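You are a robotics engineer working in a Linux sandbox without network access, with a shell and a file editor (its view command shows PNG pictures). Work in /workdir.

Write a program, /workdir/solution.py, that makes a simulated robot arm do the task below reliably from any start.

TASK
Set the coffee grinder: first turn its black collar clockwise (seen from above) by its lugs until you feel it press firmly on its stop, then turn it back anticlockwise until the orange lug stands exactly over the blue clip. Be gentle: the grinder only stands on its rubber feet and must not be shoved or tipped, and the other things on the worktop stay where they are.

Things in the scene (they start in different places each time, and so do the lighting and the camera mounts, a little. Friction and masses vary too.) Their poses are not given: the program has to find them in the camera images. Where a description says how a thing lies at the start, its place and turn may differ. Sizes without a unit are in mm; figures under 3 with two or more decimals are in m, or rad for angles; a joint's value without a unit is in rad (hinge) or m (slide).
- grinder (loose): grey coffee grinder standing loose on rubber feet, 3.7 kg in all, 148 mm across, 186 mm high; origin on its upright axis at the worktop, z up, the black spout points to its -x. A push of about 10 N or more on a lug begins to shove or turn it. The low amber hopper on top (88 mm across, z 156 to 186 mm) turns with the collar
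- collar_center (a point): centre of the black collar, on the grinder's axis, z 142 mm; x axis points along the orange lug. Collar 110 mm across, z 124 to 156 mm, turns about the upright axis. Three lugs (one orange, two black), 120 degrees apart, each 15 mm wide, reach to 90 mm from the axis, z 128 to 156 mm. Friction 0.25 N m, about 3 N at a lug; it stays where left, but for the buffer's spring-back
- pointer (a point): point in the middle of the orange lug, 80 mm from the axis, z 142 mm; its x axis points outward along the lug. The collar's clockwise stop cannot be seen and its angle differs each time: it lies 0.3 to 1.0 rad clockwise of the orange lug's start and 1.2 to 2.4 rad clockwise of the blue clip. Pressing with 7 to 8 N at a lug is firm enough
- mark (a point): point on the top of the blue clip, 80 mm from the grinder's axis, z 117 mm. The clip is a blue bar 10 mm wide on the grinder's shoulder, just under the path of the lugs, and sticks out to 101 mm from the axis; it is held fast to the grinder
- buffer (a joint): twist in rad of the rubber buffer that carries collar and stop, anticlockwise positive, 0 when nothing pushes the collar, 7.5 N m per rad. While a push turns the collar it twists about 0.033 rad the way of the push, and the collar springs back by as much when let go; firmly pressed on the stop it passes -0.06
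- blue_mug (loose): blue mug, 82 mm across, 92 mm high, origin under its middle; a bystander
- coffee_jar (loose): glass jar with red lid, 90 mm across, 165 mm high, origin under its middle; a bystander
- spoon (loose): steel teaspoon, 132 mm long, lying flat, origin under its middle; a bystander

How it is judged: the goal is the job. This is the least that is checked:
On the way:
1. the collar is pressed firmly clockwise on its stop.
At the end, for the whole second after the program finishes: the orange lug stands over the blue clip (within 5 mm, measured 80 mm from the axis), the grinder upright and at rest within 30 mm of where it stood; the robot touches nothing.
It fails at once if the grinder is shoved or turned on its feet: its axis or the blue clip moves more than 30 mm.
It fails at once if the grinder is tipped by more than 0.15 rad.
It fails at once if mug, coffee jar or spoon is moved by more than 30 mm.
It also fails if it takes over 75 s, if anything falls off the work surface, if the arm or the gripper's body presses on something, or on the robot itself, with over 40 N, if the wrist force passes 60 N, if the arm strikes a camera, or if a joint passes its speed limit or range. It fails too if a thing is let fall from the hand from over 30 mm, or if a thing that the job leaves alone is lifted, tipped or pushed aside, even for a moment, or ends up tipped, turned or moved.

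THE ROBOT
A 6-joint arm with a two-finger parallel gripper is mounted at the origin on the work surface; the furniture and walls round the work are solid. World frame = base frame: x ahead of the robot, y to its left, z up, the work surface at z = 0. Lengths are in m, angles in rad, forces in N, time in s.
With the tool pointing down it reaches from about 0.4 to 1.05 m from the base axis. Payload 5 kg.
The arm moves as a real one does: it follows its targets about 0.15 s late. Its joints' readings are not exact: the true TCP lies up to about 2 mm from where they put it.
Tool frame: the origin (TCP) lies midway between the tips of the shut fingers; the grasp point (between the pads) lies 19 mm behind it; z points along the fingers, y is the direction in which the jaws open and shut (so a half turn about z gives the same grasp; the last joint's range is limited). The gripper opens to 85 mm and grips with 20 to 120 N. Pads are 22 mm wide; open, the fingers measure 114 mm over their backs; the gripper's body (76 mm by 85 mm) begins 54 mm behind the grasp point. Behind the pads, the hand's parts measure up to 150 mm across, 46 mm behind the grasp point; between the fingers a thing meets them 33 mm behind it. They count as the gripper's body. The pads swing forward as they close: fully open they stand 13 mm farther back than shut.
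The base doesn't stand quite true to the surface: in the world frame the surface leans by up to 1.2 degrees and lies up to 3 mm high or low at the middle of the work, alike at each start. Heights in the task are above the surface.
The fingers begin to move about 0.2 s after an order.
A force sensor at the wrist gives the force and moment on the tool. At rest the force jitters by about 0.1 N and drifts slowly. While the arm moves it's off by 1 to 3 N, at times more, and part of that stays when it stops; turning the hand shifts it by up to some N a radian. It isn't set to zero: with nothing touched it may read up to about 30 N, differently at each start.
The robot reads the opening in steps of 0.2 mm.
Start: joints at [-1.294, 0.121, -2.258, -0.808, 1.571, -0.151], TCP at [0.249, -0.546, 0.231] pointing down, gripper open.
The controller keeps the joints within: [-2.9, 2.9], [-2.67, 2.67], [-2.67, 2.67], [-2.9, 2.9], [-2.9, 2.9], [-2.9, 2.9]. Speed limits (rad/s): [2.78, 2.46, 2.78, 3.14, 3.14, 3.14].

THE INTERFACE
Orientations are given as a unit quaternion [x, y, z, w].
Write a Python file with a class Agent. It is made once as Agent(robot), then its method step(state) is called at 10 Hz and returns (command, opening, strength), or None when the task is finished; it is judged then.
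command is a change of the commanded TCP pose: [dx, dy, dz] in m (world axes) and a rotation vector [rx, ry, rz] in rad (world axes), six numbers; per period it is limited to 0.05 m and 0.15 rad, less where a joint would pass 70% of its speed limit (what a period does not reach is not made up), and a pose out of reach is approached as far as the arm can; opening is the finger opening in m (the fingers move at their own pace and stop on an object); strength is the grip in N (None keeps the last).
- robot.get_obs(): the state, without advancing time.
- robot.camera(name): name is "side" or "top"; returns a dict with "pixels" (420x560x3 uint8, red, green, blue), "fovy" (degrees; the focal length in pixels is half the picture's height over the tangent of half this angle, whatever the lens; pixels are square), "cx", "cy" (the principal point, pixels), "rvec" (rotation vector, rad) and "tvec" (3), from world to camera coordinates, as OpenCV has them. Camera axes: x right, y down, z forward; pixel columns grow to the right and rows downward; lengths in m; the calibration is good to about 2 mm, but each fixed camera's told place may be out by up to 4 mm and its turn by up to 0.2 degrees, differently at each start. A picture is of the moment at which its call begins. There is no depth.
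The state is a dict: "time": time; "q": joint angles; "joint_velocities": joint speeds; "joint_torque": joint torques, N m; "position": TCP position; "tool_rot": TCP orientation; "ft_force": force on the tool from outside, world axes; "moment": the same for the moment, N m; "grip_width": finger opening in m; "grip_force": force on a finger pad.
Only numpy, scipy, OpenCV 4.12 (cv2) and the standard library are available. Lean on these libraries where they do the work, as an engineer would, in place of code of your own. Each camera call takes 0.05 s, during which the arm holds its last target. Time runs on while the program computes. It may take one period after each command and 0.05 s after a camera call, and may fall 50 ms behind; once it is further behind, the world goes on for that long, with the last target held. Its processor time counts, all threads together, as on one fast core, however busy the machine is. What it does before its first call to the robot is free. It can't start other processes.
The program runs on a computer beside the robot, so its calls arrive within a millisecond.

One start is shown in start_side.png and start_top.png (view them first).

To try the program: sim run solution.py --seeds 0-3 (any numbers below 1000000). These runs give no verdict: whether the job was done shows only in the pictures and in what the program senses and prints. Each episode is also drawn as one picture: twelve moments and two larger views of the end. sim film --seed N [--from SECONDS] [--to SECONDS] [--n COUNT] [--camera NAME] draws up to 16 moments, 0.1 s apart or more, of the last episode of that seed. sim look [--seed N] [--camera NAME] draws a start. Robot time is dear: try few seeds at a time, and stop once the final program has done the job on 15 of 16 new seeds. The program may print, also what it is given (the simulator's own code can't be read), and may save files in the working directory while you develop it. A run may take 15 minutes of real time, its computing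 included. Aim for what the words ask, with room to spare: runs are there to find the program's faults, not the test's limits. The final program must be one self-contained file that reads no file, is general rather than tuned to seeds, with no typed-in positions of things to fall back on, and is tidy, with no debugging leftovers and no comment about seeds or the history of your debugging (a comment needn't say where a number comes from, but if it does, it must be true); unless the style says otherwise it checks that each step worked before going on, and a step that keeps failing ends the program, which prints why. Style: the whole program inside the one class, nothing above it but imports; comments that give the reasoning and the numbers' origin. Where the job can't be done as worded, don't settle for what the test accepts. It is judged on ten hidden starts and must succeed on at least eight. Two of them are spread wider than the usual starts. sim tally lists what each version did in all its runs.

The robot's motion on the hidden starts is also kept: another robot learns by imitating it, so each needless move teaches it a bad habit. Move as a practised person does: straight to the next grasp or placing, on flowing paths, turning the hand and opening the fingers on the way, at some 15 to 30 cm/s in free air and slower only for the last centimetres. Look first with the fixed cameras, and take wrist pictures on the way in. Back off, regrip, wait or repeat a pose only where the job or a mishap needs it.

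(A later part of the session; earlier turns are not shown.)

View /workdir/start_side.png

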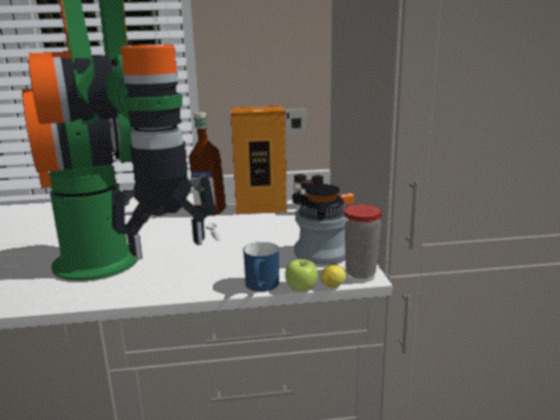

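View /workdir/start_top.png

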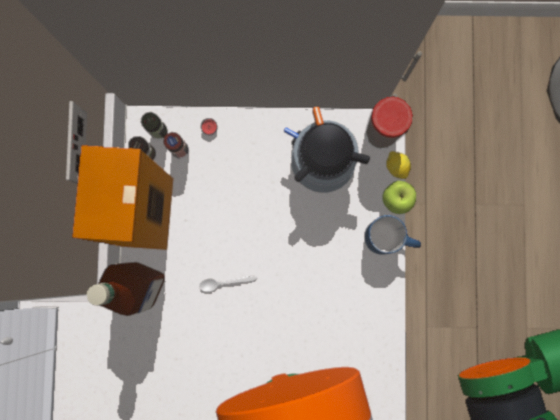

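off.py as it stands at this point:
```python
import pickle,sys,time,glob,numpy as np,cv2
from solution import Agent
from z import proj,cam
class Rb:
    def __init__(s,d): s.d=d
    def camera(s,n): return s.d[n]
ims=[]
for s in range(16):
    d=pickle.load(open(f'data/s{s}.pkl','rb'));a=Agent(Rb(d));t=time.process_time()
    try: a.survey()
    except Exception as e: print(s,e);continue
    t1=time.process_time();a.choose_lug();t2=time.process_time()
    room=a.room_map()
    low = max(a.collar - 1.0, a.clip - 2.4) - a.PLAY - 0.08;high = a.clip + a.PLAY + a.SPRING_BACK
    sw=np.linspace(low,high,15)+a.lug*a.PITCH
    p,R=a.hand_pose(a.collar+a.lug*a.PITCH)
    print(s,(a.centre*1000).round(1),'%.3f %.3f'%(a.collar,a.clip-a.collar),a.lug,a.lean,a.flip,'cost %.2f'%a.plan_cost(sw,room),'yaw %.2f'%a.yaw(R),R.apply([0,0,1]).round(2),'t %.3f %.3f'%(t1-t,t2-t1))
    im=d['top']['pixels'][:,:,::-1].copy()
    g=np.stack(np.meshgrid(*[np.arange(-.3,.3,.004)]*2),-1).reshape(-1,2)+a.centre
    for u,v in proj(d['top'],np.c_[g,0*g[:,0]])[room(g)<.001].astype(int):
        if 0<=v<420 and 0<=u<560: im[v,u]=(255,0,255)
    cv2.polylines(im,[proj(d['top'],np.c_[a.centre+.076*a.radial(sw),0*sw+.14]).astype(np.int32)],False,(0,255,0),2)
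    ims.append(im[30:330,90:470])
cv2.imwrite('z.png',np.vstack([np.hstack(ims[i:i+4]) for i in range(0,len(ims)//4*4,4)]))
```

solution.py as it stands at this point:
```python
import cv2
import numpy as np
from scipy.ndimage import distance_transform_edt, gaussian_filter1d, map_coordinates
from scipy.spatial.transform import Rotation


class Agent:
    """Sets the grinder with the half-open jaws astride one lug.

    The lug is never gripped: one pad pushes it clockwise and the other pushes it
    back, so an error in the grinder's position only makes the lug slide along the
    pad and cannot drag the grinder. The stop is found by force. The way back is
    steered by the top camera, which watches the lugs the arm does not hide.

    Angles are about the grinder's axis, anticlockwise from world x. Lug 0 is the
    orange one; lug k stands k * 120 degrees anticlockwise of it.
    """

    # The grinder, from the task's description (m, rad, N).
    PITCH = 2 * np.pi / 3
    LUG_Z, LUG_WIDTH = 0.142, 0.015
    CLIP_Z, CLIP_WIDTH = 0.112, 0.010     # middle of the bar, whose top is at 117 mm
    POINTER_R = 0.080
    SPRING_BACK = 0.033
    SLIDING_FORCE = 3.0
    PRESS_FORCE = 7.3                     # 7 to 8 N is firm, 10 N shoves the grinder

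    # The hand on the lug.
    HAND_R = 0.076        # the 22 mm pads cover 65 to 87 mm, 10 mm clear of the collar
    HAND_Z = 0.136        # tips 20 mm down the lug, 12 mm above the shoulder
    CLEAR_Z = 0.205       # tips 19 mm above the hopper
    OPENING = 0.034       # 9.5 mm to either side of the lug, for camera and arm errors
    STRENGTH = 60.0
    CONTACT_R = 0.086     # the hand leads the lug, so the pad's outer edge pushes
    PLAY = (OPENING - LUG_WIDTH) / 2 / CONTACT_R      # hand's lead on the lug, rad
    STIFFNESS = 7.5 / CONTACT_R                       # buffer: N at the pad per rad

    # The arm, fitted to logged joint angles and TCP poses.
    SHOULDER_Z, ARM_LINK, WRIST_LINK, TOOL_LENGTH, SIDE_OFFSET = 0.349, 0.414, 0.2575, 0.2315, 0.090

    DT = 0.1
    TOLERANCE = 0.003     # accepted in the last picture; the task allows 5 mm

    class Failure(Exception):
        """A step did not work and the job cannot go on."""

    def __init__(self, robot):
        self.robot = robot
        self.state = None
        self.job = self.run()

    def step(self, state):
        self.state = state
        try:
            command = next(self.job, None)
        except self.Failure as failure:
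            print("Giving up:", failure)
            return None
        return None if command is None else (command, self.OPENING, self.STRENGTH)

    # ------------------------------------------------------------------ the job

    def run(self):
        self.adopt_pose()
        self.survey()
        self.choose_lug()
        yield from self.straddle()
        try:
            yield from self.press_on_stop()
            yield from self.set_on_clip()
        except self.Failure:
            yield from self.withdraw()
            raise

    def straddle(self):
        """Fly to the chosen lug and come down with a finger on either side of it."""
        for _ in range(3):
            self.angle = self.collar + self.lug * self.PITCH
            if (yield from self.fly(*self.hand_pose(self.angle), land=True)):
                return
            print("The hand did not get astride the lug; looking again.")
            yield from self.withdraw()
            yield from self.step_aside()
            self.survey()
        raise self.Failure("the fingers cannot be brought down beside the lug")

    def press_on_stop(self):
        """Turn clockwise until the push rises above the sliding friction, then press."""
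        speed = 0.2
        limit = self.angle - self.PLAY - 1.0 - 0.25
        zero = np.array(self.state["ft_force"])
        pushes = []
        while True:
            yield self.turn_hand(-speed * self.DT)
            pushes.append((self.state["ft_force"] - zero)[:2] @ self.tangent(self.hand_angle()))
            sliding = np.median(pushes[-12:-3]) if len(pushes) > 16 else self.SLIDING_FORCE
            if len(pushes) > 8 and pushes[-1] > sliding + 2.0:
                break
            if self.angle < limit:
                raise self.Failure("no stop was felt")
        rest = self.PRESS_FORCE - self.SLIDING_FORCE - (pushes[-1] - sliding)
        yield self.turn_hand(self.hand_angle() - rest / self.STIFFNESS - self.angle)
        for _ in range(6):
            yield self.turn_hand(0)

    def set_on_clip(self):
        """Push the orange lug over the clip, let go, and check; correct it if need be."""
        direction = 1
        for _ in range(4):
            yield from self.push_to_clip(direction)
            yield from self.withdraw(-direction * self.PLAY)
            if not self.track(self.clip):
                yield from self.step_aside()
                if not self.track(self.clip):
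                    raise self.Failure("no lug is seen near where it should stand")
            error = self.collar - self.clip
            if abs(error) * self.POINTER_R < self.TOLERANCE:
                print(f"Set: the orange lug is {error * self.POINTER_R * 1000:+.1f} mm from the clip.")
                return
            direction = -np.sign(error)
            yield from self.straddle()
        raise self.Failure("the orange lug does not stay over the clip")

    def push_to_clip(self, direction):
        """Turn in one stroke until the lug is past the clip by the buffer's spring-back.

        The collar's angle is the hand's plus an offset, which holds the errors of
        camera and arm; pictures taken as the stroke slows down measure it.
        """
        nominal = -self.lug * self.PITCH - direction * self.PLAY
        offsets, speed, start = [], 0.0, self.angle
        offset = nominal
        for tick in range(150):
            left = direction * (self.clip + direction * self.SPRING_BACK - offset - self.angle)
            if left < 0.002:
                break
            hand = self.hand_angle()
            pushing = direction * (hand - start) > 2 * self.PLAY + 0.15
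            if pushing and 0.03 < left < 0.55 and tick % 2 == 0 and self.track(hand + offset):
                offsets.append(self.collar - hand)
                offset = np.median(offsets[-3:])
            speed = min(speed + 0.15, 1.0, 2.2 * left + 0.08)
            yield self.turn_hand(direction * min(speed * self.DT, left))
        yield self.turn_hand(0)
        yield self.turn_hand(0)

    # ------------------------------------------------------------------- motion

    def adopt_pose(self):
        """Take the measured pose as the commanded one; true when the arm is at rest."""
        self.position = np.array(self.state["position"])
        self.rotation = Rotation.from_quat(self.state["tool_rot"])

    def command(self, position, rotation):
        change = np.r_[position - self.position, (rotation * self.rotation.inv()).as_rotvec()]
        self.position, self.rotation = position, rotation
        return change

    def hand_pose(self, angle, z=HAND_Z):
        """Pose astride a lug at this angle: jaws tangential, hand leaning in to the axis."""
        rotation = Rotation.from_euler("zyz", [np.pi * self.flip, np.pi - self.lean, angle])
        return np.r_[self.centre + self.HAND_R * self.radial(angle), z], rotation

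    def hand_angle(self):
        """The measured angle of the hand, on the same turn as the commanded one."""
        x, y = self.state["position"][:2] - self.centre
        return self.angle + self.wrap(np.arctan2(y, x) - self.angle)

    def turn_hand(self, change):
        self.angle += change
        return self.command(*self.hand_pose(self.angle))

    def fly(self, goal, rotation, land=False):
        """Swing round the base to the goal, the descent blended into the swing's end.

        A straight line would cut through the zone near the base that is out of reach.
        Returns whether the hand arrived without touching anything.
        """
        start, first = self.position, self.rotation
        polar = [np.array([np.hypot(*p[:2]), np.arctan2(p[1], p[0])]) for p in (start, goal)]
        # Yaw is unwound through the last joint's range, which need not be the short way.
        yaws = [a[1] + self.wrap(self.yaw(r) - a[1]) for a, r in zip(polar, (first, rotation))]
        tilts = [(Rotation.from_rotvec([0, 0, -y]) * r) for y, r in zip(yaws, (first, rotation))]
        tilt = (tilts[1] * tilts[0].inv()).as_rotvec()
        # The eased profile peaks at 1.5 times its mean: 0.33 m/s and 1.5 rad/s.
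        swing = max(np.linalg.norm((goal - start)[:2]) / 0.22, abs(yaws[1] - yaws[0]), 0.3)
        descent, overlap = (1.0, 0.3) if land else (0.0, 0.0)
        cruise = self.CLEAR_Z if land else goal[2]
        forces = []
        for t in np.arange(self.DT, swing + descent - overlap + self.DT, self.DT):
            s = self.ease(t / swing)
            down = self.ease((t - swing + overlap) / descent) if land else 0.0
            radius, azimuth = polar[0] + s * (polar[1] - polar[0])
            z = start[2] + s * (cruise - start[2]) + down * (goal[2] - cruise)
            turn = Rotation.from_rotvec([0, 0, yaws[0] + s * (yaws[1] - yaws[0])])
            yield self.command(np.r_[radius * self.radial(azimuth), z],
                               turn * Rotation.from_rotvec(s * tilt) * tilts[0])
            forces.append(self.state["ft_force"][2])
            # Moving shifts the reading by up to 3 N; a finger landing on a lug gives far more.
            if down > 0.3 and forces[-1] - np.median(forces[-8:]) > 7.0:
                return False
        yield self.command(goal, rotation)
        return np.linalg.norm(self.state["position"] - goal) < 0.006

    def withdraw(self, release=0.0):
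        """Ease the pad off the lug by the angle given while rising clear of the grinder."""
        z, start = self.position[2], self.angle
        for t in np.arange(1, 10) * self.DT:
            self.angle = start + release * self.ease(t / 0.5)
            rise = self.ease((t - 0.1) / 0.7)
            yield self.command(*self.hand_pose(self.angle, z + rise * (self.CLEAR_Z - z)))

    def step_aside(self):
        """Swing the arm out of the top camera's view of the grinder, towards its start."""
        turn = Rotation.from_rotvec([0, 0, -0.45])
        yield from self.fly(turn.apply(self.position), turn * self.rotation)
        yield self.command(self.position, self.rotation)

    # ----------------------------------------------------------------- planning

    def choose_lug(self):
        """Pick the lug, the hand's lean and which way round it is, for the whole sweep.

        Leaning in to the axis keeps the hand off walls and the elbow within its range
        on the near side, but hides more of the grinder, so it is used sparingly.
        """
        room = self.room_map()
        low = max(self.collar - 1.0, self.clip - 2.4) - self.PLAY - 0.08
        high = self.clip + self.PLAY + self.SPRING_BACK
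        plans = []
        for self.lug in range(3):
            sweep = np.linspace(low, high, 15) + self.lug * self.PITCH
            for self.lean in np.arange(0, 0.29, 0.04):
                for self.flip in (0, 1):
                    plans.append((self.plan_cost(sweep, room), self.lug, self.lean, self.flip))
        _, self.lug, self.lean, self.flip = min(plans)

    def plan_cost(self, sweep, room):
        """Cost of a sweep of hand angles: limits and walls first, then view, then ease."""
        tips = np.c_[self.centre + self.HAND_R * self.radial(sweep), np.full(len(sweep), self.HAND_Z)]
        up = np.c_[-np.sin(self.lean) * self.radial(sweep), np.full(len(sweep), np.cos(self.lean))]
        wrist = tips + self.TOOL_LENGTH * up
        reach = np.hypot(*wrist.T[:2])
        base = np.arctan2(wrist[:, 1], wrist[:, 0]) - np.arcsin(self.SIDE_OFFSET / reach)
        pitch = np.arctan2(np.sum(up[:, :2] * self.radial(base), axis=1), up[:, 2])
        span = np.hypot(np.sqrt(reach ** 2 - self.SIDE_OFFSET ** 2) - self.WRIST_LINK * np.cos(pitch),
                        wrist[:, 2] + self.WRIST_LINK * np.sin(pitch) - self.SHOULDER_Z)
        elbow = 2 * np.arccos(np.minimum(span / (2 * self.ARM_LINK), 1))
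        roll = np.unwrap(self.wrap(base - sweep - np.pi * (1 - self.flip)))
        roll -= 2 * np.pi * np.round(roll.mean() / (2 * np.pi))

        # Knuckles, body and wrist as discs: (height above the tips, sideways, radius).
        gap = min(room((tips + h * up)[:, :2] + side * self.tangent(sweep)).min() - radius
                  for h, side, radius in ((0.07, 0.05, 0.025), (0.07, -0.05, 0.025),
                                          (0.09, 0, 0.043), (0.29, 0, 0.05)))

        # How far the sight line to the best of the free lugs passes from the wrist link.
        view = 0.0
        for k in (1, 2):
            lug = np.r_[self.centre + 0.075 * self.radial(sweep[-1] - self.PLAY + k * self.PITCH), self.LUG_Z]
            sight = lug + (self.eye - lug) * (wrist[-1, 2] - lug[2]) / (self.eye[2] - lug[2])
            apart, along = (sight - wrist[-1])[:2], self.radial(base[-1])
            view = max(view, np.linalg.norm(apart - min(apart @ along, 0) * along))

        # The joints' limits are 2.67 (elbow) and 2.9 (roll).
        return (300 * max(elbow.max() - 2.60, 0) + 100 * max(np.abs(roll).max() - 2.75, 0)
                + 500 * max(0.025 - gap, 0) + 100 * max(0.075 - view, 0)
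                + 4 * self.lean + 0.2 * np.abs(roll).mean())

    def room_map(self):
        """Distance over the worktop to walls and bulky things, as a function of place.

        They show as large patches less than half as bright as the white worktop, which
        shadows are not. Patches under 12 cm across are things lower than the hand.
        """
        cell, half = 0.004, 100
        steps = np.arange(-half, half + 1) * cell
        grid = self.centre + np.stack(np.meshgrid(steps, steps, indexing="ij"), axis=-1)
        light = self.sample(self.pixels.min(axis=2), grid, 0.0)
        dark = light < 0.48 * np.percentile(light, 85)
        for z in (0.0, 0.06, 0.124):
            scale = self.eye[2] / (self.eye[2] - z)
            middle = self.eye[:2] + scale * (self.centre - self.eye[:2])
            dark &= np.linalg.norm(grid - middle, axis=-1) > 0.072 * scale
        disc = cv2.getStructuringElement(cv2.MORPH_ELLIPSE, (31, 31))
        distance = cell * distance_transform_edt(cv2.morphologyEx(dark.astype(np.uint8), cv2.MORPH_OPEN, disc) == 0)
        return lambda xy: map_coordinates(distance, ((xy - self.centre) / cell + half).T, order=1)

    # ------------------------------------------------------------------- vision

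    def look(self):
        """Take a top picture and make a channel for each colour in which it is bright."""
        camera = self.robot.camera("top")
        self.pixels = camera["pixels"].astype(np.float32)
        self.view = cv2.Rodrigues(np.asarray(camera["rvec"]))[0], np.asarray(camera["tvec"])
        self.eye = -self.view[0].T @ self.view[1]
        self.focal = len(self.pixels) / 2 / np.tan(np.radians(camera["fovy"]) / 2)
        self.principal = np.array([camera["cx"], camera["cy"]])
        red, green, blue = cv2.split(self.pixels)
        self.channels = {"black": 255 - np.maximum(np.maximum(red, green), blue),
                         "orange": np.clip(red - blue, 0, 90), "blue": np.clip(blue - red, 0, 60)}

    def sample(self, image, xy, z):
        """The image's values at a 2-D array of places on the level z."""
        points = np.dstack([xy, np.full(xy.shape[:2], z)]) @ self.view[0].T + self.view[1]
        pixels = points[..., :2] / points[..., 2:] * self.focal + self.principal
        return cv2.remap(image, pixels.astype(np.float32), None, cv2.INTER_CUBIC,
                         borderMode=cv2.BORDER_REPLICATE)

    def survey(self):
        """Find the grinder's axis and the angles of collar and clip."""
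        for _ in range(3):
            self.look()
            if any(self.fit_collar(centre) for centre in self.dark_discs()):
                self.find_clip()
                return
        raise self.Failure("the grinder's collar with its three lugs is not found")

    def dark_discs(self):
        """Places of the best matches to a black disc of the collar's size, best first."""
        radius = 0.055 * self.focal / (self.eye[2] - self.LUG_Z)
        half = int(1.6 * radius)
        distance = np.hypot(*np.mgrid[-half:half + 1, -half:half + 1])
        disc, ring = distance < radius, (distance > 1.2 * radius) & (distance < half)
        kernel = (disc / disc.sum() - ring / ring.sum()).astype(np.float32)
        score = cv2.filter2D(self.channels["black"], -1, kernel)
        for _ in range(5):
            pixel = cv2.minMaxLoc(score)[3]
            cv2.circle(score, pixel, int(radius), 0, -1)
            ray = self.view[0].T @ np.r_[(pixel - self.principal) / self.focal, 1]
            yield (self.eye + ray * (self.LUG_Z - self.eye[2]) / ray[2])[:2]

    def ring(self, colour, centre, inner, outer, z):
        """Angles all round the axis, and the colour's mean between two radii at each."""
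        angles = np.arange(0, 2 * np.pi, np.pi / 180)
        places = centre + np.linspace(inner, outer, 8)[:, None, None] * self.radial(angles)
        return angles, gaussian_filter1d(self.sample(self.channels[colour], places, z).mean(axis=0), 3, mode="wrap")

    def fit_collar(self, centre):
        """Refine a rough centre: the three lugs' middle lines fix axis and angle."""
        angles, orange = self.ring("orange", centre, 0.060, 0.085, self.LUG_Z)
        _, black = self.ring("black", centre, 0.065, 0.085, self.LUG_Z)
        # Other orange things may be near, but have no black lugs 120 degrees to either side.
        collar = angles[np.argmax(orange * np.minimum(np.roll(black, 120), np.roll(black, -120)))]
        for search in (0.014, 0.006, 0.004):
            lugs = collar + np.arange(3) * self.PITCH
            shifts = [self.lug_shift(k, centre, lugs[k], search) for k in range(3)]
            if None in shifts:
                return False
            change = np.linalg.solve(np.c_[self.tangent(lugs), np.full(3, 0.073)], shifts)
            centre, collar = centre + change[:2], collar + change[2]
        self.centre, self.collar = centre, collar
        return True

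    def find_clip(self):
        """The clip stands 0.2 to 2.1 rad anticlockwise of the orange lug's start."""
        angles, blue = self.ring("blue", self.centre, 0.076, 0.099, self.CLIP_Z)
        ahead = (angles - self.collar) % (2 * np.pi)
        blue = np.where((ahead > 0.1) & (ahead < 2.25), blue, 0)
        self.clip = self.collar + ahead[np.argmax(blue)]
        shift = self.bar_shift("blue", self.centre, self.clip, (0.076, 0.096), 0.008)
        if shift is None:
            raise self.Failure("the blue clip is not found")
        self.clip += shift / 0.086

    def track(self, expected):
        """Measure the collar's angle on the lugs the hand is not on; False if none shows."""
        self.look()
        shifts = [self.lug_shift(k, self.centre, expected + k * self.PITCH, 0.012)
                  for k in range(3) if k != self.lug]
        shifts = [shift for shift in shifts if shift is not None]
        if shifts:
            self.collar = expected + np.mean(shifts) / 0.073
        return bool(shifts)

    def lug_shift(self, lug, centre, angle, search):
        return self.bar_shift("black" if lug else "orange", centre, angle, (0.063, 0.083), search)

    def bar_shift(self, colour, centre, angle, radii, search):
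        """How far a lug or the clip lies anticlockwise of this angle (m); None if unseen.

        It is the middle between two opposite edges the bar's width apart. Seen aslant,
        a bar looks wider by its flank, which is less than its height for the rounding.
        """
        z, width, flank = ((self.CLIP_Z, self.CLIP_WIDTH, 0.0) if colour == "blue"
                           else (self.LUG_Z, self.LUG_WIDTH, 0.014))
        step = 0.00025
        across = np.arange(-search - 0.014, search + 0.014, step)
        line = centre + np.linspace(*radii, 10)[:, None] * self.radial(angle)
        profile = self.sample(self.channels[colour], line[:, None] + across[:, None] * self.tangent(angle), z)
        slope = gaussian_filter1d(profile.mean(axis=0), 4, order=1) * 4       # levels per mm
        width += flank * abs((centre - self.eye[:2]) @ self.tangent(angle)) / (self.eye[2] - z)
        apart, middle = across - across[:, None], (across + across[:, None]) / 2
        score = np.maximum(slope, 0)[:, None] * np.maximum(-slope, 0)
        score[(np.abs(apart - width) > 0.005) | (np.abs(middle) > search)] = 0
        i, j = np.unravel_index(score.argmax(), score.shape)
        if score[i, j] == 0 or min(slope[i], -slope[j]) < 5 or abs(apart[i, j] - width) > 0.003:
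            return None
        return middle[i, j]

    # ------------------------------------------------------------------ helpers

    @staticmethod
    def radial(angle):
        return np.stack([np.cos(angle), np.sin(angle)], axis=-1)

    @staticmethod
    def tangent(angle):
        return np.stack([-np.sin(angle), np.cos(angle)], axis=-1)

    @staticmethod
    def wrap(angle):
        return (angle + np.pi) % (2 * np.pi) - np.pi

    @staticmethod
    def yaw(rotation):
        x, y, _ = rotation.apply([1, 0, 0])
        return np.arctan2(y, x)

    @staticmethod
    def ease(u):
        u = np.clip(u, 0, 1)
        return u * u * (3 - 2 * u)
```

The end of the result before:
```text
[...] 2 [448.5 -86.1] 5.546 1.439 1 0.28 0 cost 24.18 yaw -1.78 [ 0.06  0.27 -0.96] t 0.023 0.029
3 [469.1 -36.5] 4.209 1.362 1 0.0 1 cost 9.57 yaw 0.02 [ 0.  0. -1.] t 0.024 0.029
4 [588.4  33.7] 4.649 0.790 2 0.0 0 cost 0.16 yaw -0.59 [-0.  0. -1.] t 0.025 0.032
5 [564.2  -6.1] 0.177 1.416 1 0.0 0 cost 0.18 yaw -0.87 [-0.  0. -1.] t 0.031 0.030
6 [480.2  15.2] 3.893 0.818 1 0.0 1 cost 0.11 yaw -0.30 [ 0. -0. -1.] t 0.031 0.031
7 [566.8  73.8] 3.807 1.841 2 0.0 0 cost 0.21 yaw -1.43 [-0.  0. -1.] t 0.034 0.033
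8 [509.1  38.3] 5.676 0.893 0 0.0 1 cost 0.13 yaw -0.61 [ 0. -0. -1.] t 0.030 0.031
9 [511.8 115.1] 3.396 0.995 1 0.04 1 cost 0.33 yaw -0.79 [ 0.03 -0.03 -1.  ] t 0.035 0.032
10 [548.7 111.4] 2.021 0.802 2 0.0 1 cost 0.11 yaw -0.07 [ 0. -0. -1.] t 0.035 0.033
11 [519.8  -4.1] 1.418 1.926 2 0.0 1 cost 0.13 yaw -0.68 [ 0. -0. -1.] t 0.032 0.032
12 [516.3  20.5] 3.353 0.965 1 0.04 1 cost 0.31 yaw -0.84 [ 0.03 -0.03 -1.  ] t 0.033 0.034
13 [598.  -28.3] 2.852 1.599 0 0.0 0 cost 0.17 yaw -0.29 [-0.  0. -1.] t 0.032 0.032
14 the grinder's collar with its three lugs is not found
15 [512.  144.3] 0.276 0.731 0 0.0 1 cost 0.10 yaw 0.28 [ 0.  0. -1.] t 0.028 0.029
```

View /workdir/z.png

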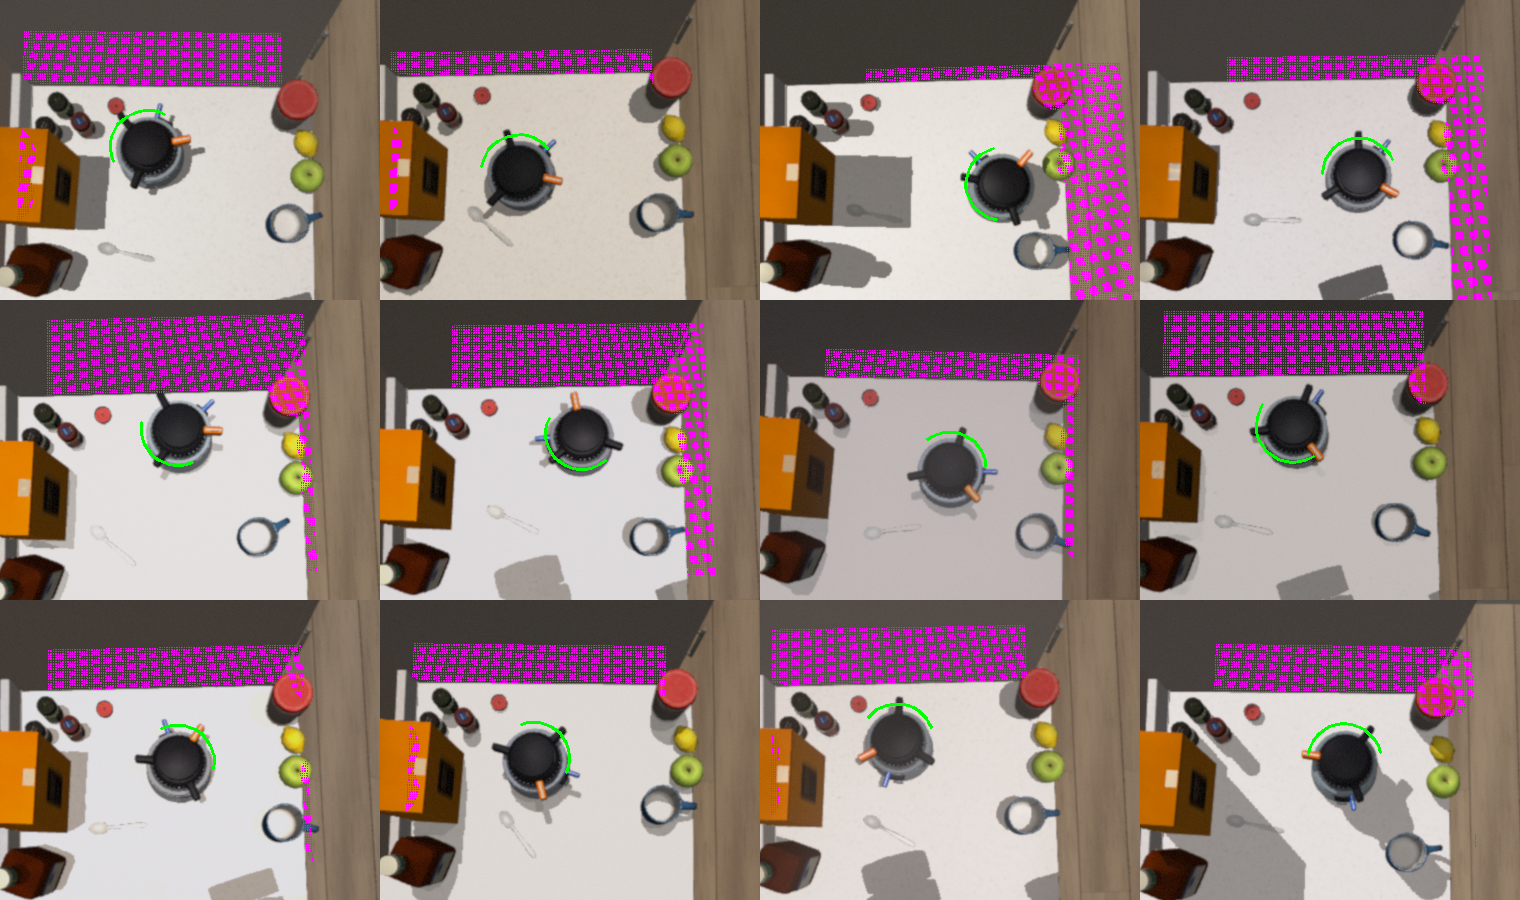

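```bash
cd /workdir; python3 - <<'E'
s=open('solution.py').read()
s=s.replace('''        dark = light < 0.48 * np.percentile(light, 85)
''','''        dark = cv2.medianBlur(light.clip(0, 255).astype(np.uint8), 15) < 0.48 * np.percentile(light, 85)
        dark &= grid[..., 1] > self.centre[1] - 0.10
''').replace('''Patches under 12 cm across are things lower than the hand.
''','''Patches under 12 cm across are things lower than the hand, and
        to the right, where the hand comes from, the dark is only the floor.
''')
open('solution.py','w').write(s)
s=s.replace("        if score[i, j] == 0 or","        print('  ',colour,search,round(middle[i,j]*1000,1),round((apart[i,j]-width)*1000,1),round(min(slope[i],-slope[j]),1)) if search!=.006 else 0\n        if score[i, j] == 0 or")
open('dbg.py','w').write(s)
E
sed 's/from solution/from dbg/' off.py > off2.py; python3 off2.py | tr '\n' '|' | sed 's/\(t [0-9.]* [0-9.]*\)|/\1\n/g'
```

```text
   orange 0.014 -0.6 -3.3 0.3|   black 0.014 13.8 5.0 3.7|   black 0.014 -5.2 2.4 0.3|   orange 0.014 3.3 1.3 19.8|   black 0.014 0.4 -1.3 35.3|   black 0.014 1.9 -0.4 17.4|   orange 0.004 0.0 1.3 19.9|   black 0.004 -0.1 -1.4 35.5|   black 0.004 0.0 -0.1 14.8|   blue 0.008 0.3 0.0 17.1|0 [544.8 123.8] 4.912 1.130 1 0.0 1 cost 0.15 yaw 0.72 [ 0.  0. -1.] t 0.036 0.032
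   orange 0.014 3.6 0.3 21.1|   black 0.014 -4.7 -0.8 25.0|   black 0.014 -8.1 -0.5 16.5|   orange 0.004 0.1 0.3 21.5|   black 0.004 0.1 -1.1 33.1|   black 0.004 0.0 -0.3 17.6|   blue 0.008 -0.1 -0.2 15.7|1 [464.6 119.8] 4.478 0.983 1 0.0 1 cost 0.11 yaw 0.29 [ 0.  0. -1.] t 0.022 0.030
   orange 0.014 -7.5 3.2 0.4|   black 0.014 13.9 3.3 0.4|   black 0.014 -5.6 -5.0 0.6|   orange 0.014 -1.4 1.0 22.1|   black 0.014 -2.2 -0.9 33.4|   black 0.014 6.6 -0.4 16.6|   orange 0.004 0.0 0.8 20.9|   black 0.004 0.0 -0.9 31.7|   black 0.004 0.0 -0.2 16.1|   blue 0.008 0.4 0.3 15.8|2 [448.5 -86.1] 5.546 1.439 1 0.28 0 cost 24.18 yaw -1.78 [ 0.06  0.27 -0.96] t 0.024 0.032
   orange 0.014 13.9 3.5 0.1|   black 0.014 -8.9 3.6 0.2|   black 0.014 -12.0 -4.9 0.1|   orange 0.014 4.6 0.4 22.5|   black 0.014 -2.5 -0.3 29.2|   black 0.014 -1.5 1.4 20.5|   orange 0.004 0.0 0.1 22.6|   black 0.004 0.0 -0.3 31.0|   black 0.004 0.1 1.2 20.0|   blue 0.008 0.3 -0.5 15.7|3 [469.1 -36.5] 4.209 1.362 1 0.0 1 cost 9.57 yaw 0.02 [ 0.  0. -1.] t 0.023 0.031
   orange 0.014 7.3 0.6 17.0|   black 0.014 -12.7 -1.0 27.9|   black 0.014 -12.0 -0.4 14.8|   orange 0.004 0.0 -0.1 17.8|   black 0.004 0.0 -1.4 30.7|   black 0.004 0.0 0.4 16.9|   blue 0.008 -0.5 1.0 17.3|4 [588.4  33.7] 4.649 0.790 2 0.0 0 cost 2.58 yaw -0.59 [-0.  0. -1.] t 0.020 0.032
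   orange 0.014 3.9 -3.0 0.5|   black 0.014 1.4 -0.0 0.1|   black 0.014 -28.0 -18.1 -0.0|   orange 0.014 -3.9 0.2 22.6|   black 0.014 -5.7 0.1 14.4|   black 0.014 6.4 -0.2 30.7|   orange 0.004 -0.1 -0.3 22.8|   black 0.004 0.0 0.0 15.7|   black 0.004 0.1 -0.2 29.7|   blue 0.008 0.4 1.3 16.4|5 [564.2  -6.1] 0.177 1.416 1 0.0 0 cost 0.18 yaw -0.87 [-0.  0. -1.] t 0.023 0.030
   orange 0.014 -10.1 4.8 0.6|   black 0.014 2.8 0.1 0.6|   black 0.014 -10.9 -0.6 1.2|   orange 0.014 3.6 -0.1 22.9|   black 0.014 0.0 -0.0 22.2|   black 0.014 -3.5 0.1 22.2|   orange 0.004 0.0 -0.4 23.2|   black 0.004 0.1 -0.3 23.9|   black 0.004 0.0 0.1 20.6|   blue 0.008 -0.1 0.3 16.4|6 [480.2  15.2] 3.893 0.818 1 0.0 1 cost 0.11 yaw -0.30 [ 0. -0. -1.] t 0.024 0.030
   orange 0.014 13.9 4.9 0.2|   black 0.014 -11.2 -2.6 0.4|   black 0.014 -10.4 -2.6 0.1|   orange 0.014 3.0 0.5 23.1|   black 0.014 2.8 -0.3 28.5|   black 0.014 -5.4 -0.0 20.2|   orange 0.004 0.0 0.5 24.7|   black 0.004 -0.1 -0.5 30.2|   black 0.004 -0.1 -0.1 20.2|   blue 0.008 -0.6 0.3 17.5|7 [566.8  73.8] 3.807 1.841 2 0.0 0 cost 0.21 yaw -1.43 [-0.  0. -1.] t 0.024 0.028
   orange 0.014 5.9 0.5 24.2|   black 0.014 -6.0 -0.4 31.9|   black 0.014 1.0 -0.6 15.6|   orange 0.004 0.0 0.2 24.3|   black 0.004 0.0 -0.4 33.2|   black 0.004 0.0 0.4 15.9|   blue 0.008 0.6 0.3 15.3|8 [509.1  38.3] 5.676 0.893 0 0.0 1 cost 0.13 yaw -0.61 [ 0. -0. -1.] t 0.022 0.029
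   orange 0.014 -0.1 2.0 25.7|   black 0.014 -0.1 -0.6 31.7|   black 0.014 -1.4 -0.9 32.6|   orange 0.004 0.1 2.0 25.7|   black 0.004 0.0 -0.4 32.0|   black 0.004 0.0 -0.7 32.6|   blue 0.008 -0.6 0.3 16.2|9 [511.8 115.1] 3.396 0.995 1 0.04 1 cost 0.33 yaw -0.79 [ 0.03 -0.03 -1.  ] t 0.021 0.029
   orange 0.014 -4.4 4.9 0.2|   black 0.014 -0.1 -4.9 0.3|   black 0.014 -12.2 -5.0 0.0|   orange 0.014 -6.1 0.5 18.0|   black 0.014 3.5 -0.2 12.9|   black 0.014 5.9 -0.2 21.7|   orange 0.004 0.0 0.2 18.3|   black 0.004 -0.1 1.0 11.1|   black 0.004 0.0 -0.5 26.6|   blue 0.008 -0.4 0.8 15.9|10 [548.7 111.4] 2.021 0.802 2 0.0 1 cost 0.11 yaw -0.07 [ 0. -0. -1.] t 0.023 0.027
   orange 0.014 -6.5 -0.0 19.7|   black 0.014 3.6 -0.0 14.5|   black 0.014 7.5 -0.7 32.5|   orange 0.004 0.0 -0.6 19.3|   black 0.004 0.0 0.1 12.7|   black 0.004 0.0 -0.7 35.8|   blue 0.008 -0.6 1.8 15.4|11 [519.8  -4.1] 1.418 1.926 2 0.0 1 cost 0.13 yaw -0.68 [ 0. -0. -1.] t 0.021 0.028
   orange 0.014 -4.2 -2.6 0.9|   black 0.014 -6.6 2.0 0.1|   black 0.014 0.8 3.8 6.1|   orange 0.014 2.0 1.4 24.2|   black 0.014 1.5 -0.7 32.8|   black 0.014 -3.0 -0.8 32.9|   orange 0.004 0.0 1.4 25.1|   black 0.004 0.0 -0.7 34.1|   black 0.004 0.0 -0.8 32.9|   blue 0.008 0.6 0.8 17.0|12 [516.3  20.5] 3.353 0.965 1 0.04 1 cost 0.31 yaw -0.84 [ 0.03 -0.03 -1.  ] t 0.032 0.031
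   orange 0.014 9.9 4.9 0.2|   black 0.014 4.6 4.0 0.5|   black 0.014 -14.0 -3.1 0.1|   orange 0.014 -1.9 0.9 17.0|   black 0.014 9.8 0.7 23.7|   black 0.014 -10.4 0.2 23.0|   orange 0.004 0.0 1.2 24.5|   black 0.004 0.1 0.3 28.2|   black 0.004 0.0 -0.1 28.9|   blue 0.008 0.0 0.5 15.0|13 [598.  -28.3] 2.852 1.599 0 0.0 0 cost 0.17 yaw -0.29 [-0.  0. -1.] t 0.034 0.036
   orange 0.014 -13.9 -4.8 0.1|   black 0.014 8.6 4.9 1.9|   black 0.014 2.5 -2.3 6.1|   orange 0.014 3.1 0.4 19.9|   black 0.014 -9.0 0.1 19.2|   black 0.014 9.1 -5.0 0.7|   orange 0.014 -28.0 -16.5 -0.2|   black 0.014 -10.4 1.9 3.6|   black 0.014 12.0 -0.4 0.3|   orange 0.014 -28.0 -17.0 0.0|   black 0.014 -1.9 4.9 3.5|   black 0.014 1.0 -4.8 0.9|   orange 0.014 13.4 1.0 0.0|   black 0.014 1.8 -4.8 1.2|   black 0.014 -0.6 4.8 4.1|   orange 0.014 -13.9 -4.8 0.1|   black 0.014 8.6 4.9 1.9|   black 0.014 2.5 -2.3 6.1|   orange 0.014 3.1 0.4 19.9|   black 0.014 -9.0 0.1 19.2|   black 0.014 9.1 -5.0 0.7|   orange 0.014 -28.0 -16.5 -0.2|   black 0.014 -10.4 1.9 3.6|   black 0.014 12.0 -0.4 0.3|   orange 0.014 -28.0 -17.0 0.0|   black 0.014 -1.9 4.9 3.5|   black 0.014 1.0 -4.8 0.9|   orange 0.014 13.4 1.0 0.0|   black 0.014 1.8 -4.8 1.2|   black 0.014 -0.6 4.8 4.1|   orange 0.014 -13.9 -4.8 0.1|   black 0.014 8.6 4.9 1.9|   black 0.014 2.5 -2.3 6.1|   orange 0.014 3.1 0.4 19.9|   black 0.014 -9.0 0.1 19.2|   black 0.014 9.1 -5.0 0.7|   orange 0.014 -28.0 -16.5 -0.2|   black 0.014 -10.4 1.9 3.6|   black 0.014 12.0 -0.4 0.3|   orange 0.014 -28.0 -17.0 0.0|   black 0.014 -1.9 4.9 3.5|   black 0.014 1.0 -4.8 0.9|   orange 0.014 13.4 1.0 0.0|   black 0.014 1.8 -4.8 1.2|   black 0.014 -0.6 4.8 4.1|14 the grinder's collar with its three lugs is not found|   orange 0.014 1.1 0.3 0.5|   black 0.014 -11.5 -4.4 0.2|   black 0.014 13.0 -3.9 0.4|   orange 0.014 1.1 0.2 22.5|   black 0.014 -7.4 0.6 20.2|   black 0.014 5.6 0.2 15.4|   orange 0.004 0.1 0.1 20.9|   black 0.004 0.0 0.8 19.4|   black 0.004 0.0 0.9 13.0|   blue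 0.008 -0.5 0.5 18.6|15 [512.  144.3] 0.276 0.731 0 0.0 1 cost 0.10 yaw 0.28 [ 0.  0. -1.] t 0.028 0.034
```

```bash
cd /workdir; python3 - <<'E'
s=open('solution.py').read()
def rep(a,b):
    global s
    assert s.count(a)==1,a
    s=s.replace(a,b)
rep('''        """Pose astride a lug at this angle: jaws tangential, hand leaning in to the axis."""
        rotation = Rotation.from_euler("zyz", [np.pi * self.flip, np.pi - self.lean, angle])
        return np.r_[self.centre + self.HAND_R * self.radial(angle), z], rotation
''','''        """Pose astride a lug at this angle, the jaws opening along the collar's rim."""
        tilt = Rotation.from_rotvec(np.r_[self.lean * self.tangent(self.bearing), 0])
        rotation = tilt * Rotation.from_euler("yz", [np.pi, angle + np.pi * self.flip])
        return np.r_[self.pivot() + self.HAND_R * self.radial(angle), z], rotation

    def pivot(self):
        """Centre of the tips' circle, such that the pads 10 mm higher circle the axis."""
        return self.centre - 0.010 * np.sin(self.lean) * self.radial(self.bearing)
''')
rep('self.state["position"][:2] - self.centre','self.state["position"][:2] - self.pivot()')
rep('''        self.centre, self.collar = centre, collar
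''','''        self.centre, self.collar = centre, collar
        self.bearing = np.arctan2(centre[1], centre[0])
''')
rep('''        Leaning in to the axis keeps the hand off walls and the elbow within its range
        on the near side, but hides more of the grinder, so it is used sparingly.
''','''        Leaning away from the base keeps the elbow within its range at a near grinder;
        leaning towards it keeps the hand off the wall behind a far one.
''')
rep("np.arange(0, 0.29, 0.04)","np.arange(-3, 9) * 0.045")
rep('''        tips = np.c_[self.centre + self.HAND_R''','''        tips = np.c_[self.pivot() + self.HAND_R''')
rep('''np.c_[-np.sin(self.lean) * self.radial(sweep), np.full(len(sweep), np.cos(self.lean))]''','''np.r_[np.sin(self.lean) * self.radial(self.bearing), np.cos(self.lean)]''')
rep("np.arctan2(np.sum(up[:, :2] * self.radial(base), axis=1), up[:, 2])","np.arctan2(self.radial(base) @ up[:2], up[2])")
rep("elbow.max() - 2.60","elbow.max() - 2.62")
rep("4 * self.lean","4 * abs(self.lean)")
rep("OPENING = 0.034       # 9.5 mm","OPENING = 0.038       # 11.5 mm")
rep('''        """Swing round the base to the goal, the descent blended into the swing's end.

        A straight line would cut through the zone near the base that is out of reach.
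''','''        """Go to the goal in one swing, the descent blended into its end.

        The path is as straight as it can be while its middle keeps 0.5 m from the base,
        since the elbow's limit stops an upright hand at 0.46 m.
''')
rep('''        # Yaw is unwound''','''        mean, half_turn = (polar[0][0] + polar[1][0]) / 2, (polar[1][1] - polar[0][1]) / 2
        sag = np.clip(mean - 0.5, 0, mean * (1 - np.cos(half_turn)))
        # Yaw is unwound''')
rep("np.r_[radius * self.radial(azimuth), z]","np.r_[(radius - 4 * s * (1 - s) * sag) * self.radial(azimuth), z]")
rep('''        turn = Rotation.from_rotvec([0, 0, -0.45])
        yield from self.fly(turn.apply(self.position), turn * self.rotation)
''','''        azimuth = self.bearing - 0.45
        turn = Rotation.from_rotvec([0, 0, azimuth - np.arctan2(self.position[1], self.position[0])])
        yield from self.fly(np.r_[0.52 * self.radial(azimuth), self.CLEAR_Z], turn * self.rotation)
''')
rep('''cv2.filter2D(self.channels["black"], -1, kernel)
        for _ in range(5):''','''cv2.filter2D(-np.log(self.pixels.max(axis=2) + 10), -1, kernel)
        for _ in range(8):''')
rep("(0.014, 0.006, 0.004)","(0.020, 0.006, 0.004)")
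open('solution.py','w').write(s)
E
python3 off.py
cat > dev.py <<'E'
import pickle,os,numpy as np
exec(open('/workdir/solution.py').read())
Base=Agent
class Agent(Base):
    def __init__(s,r):
        s.log=[];s.pics=[];s.ph='start';s.tr=[];s.extra=None
        super().__init__(r)
    def look(s):
        super().look(); s.pics.append((s.state['time'],s.ph,s.pixels.astype(np.uint8)))
    def survey(s):
        super().survey(); s.c0=s.centre.copy(); s.col0=s.collar; s.clip0=s.clip
    def press_on_stop(s):
        s.ph='press'; yield from super().press_on_stop()
    def push_to_clip(s,*a):
        s.ph='back'; yield from super().push_to_clip(*a)
    def withdraw(s,*a):
        s.ph='up'; yield from super().withdraw(*a)
    def track(s,e):
        ok=super().track(e)
        s.tr.append((s.state['time'],s.hand_angle(),[None if (x:=s.lug_shift(k,s.centre,e+k*s.PITCH,.012)) is None else e+x/.073 for k in range(3)]))
        return ok
    def audit(s):
        s.ph='audit'; s.tend=s.state['time']
        yield from s.step_aside()
        yield np.zeros(6)
        s.look(); ok=s.fit_collar(s.c0)
        sh=s.bar_shift('blue',s.centre,s.clip0,(.094,.099),.008)
        print('AUDIT t=%.1f lug %d lean %.2f ok %s moved %s err %.1f mm; clip tip %s'%(s.tend,s.lug,s.lean,ok,((s.centre-s.c0)*1000).round(1),s.wrap(s.collar-s.clip0)*80,None if sh is None else round(sh*1000,1)))
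    def step(s,st):
        if s.extra is None:
            r=super().step(st)
            if r is None: s.extra=s.audit() if hasattr(s,'c0') else iter(())
        if s.extra is not None:
            s.state=st; c=next(s.extra,None); r=None if c is None else (c,s.OPENING,60)
        has=hasattr(s,'angle')
        s.log.append((st,s.ph,s.angle if has else 0,s.hand_angle() if has else 0))
        if r is None:
            n='/workdir/logs/%03d_%03d.pkl'%tuple(abs(getattr(s,'c0',np.zeros(2)))*1000); print(n)
            pickle.dump(dict(log=s.log,pics=s.pics,tr=s.tr,c=s.c0,col=s.col0,clip=s.clip0,lug=s.lug),open(n,'wb'))
        return r
E
mkdir -p logs
```

View /workdir/z.png

```text
0 [544.9 123.9] 4.913 1.129 1 0.0 1 cost 0.15 yaw 0.72 [-0. -0. -1.] t 0.037 0.034
1 [464.5 119.8] 4.478 0.985 1 0.0 1 cost 0.11 yaw 0.29 [-0. -0. -1.] t 0.033 0.033
2 [448.5 -86.1] 5.546 1.440 0 0.135 1 cost 0.67 yaw -0.74 [-0.13  0.03 -0.99] t 0.032 0.034
3 [469.1 -36.5] 4.208 1.363 1 0.045 1 cost 0.32 yaw 0.02 [-0.04  0.   -1.  ] t 0.031 0.033
4 [588.4  33.8] 4.650 0.789 2 -0.135 0 cost 0.70 yaw -0.59 [ 0.13  0.01 -0.99] t 0.032 0.037
5 [564.2  -6. ] 0.178 1.415 1 0.0 0 cost 0.18 yaw -0.87 [-0.  0. -1.] t 0.032 0.041
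6 [480.2  15.2] 3.893 0.818 1 0.0 1 cost 0.11 yaw -0.30 [-0.  0. -1.] t 0.037 0.041
7 [566.8  73.8] 3.808 1.840 2 0.0 0 cost 0.21 yaw -1.43 [-0.  0. -1.] t 0.036 0.044
8 [509.2  38.3] 5.677 0.892 0 0.0 1 cost 0.13 yaw -0.61 [-0.  0. -1.] t 0.038 0.040
9 [511.8 115.1] 3.396 0.995 1 0.0 1 cost 0.17 yaw -0.79 [-0.  0. -1.] t 0.037 0.043
10 [548.8 111.4] 2.021 0.802 2 0.0 1 cost 0.11 yaw -0.07 [-0.  0. -1.] t 0.035 0.041
11 [519.9  -4.1] 1.417 1.925 2 0.0 1 cost 0.13 yaw -0.68 [-0.  0. -1.] t 0.038 0.042
12 [516.3  20.5] 3.353 0.965 1 0.0 1 cost 0.15 yaw -0.84 [-0.  0. -1.] t 0.033 0.039
13 [598.  -28.4] 2.851 1.599 0 0.0 0 cost 0.17 yaw -0.29 [-0.  0. -1.] t 0.047 0.039
14 [596.    1.1] 3.724 0.909 0 0.0 0 cost 0.17 yaw 0.58 [-0. -0. -1.] t 0.043 0.039
15 [512.  144.3] 0.276 0.731 0 0.0 1 cost 0.10 yaw 0.28 [-0. -0. -1.] t 0.044 0.041
```

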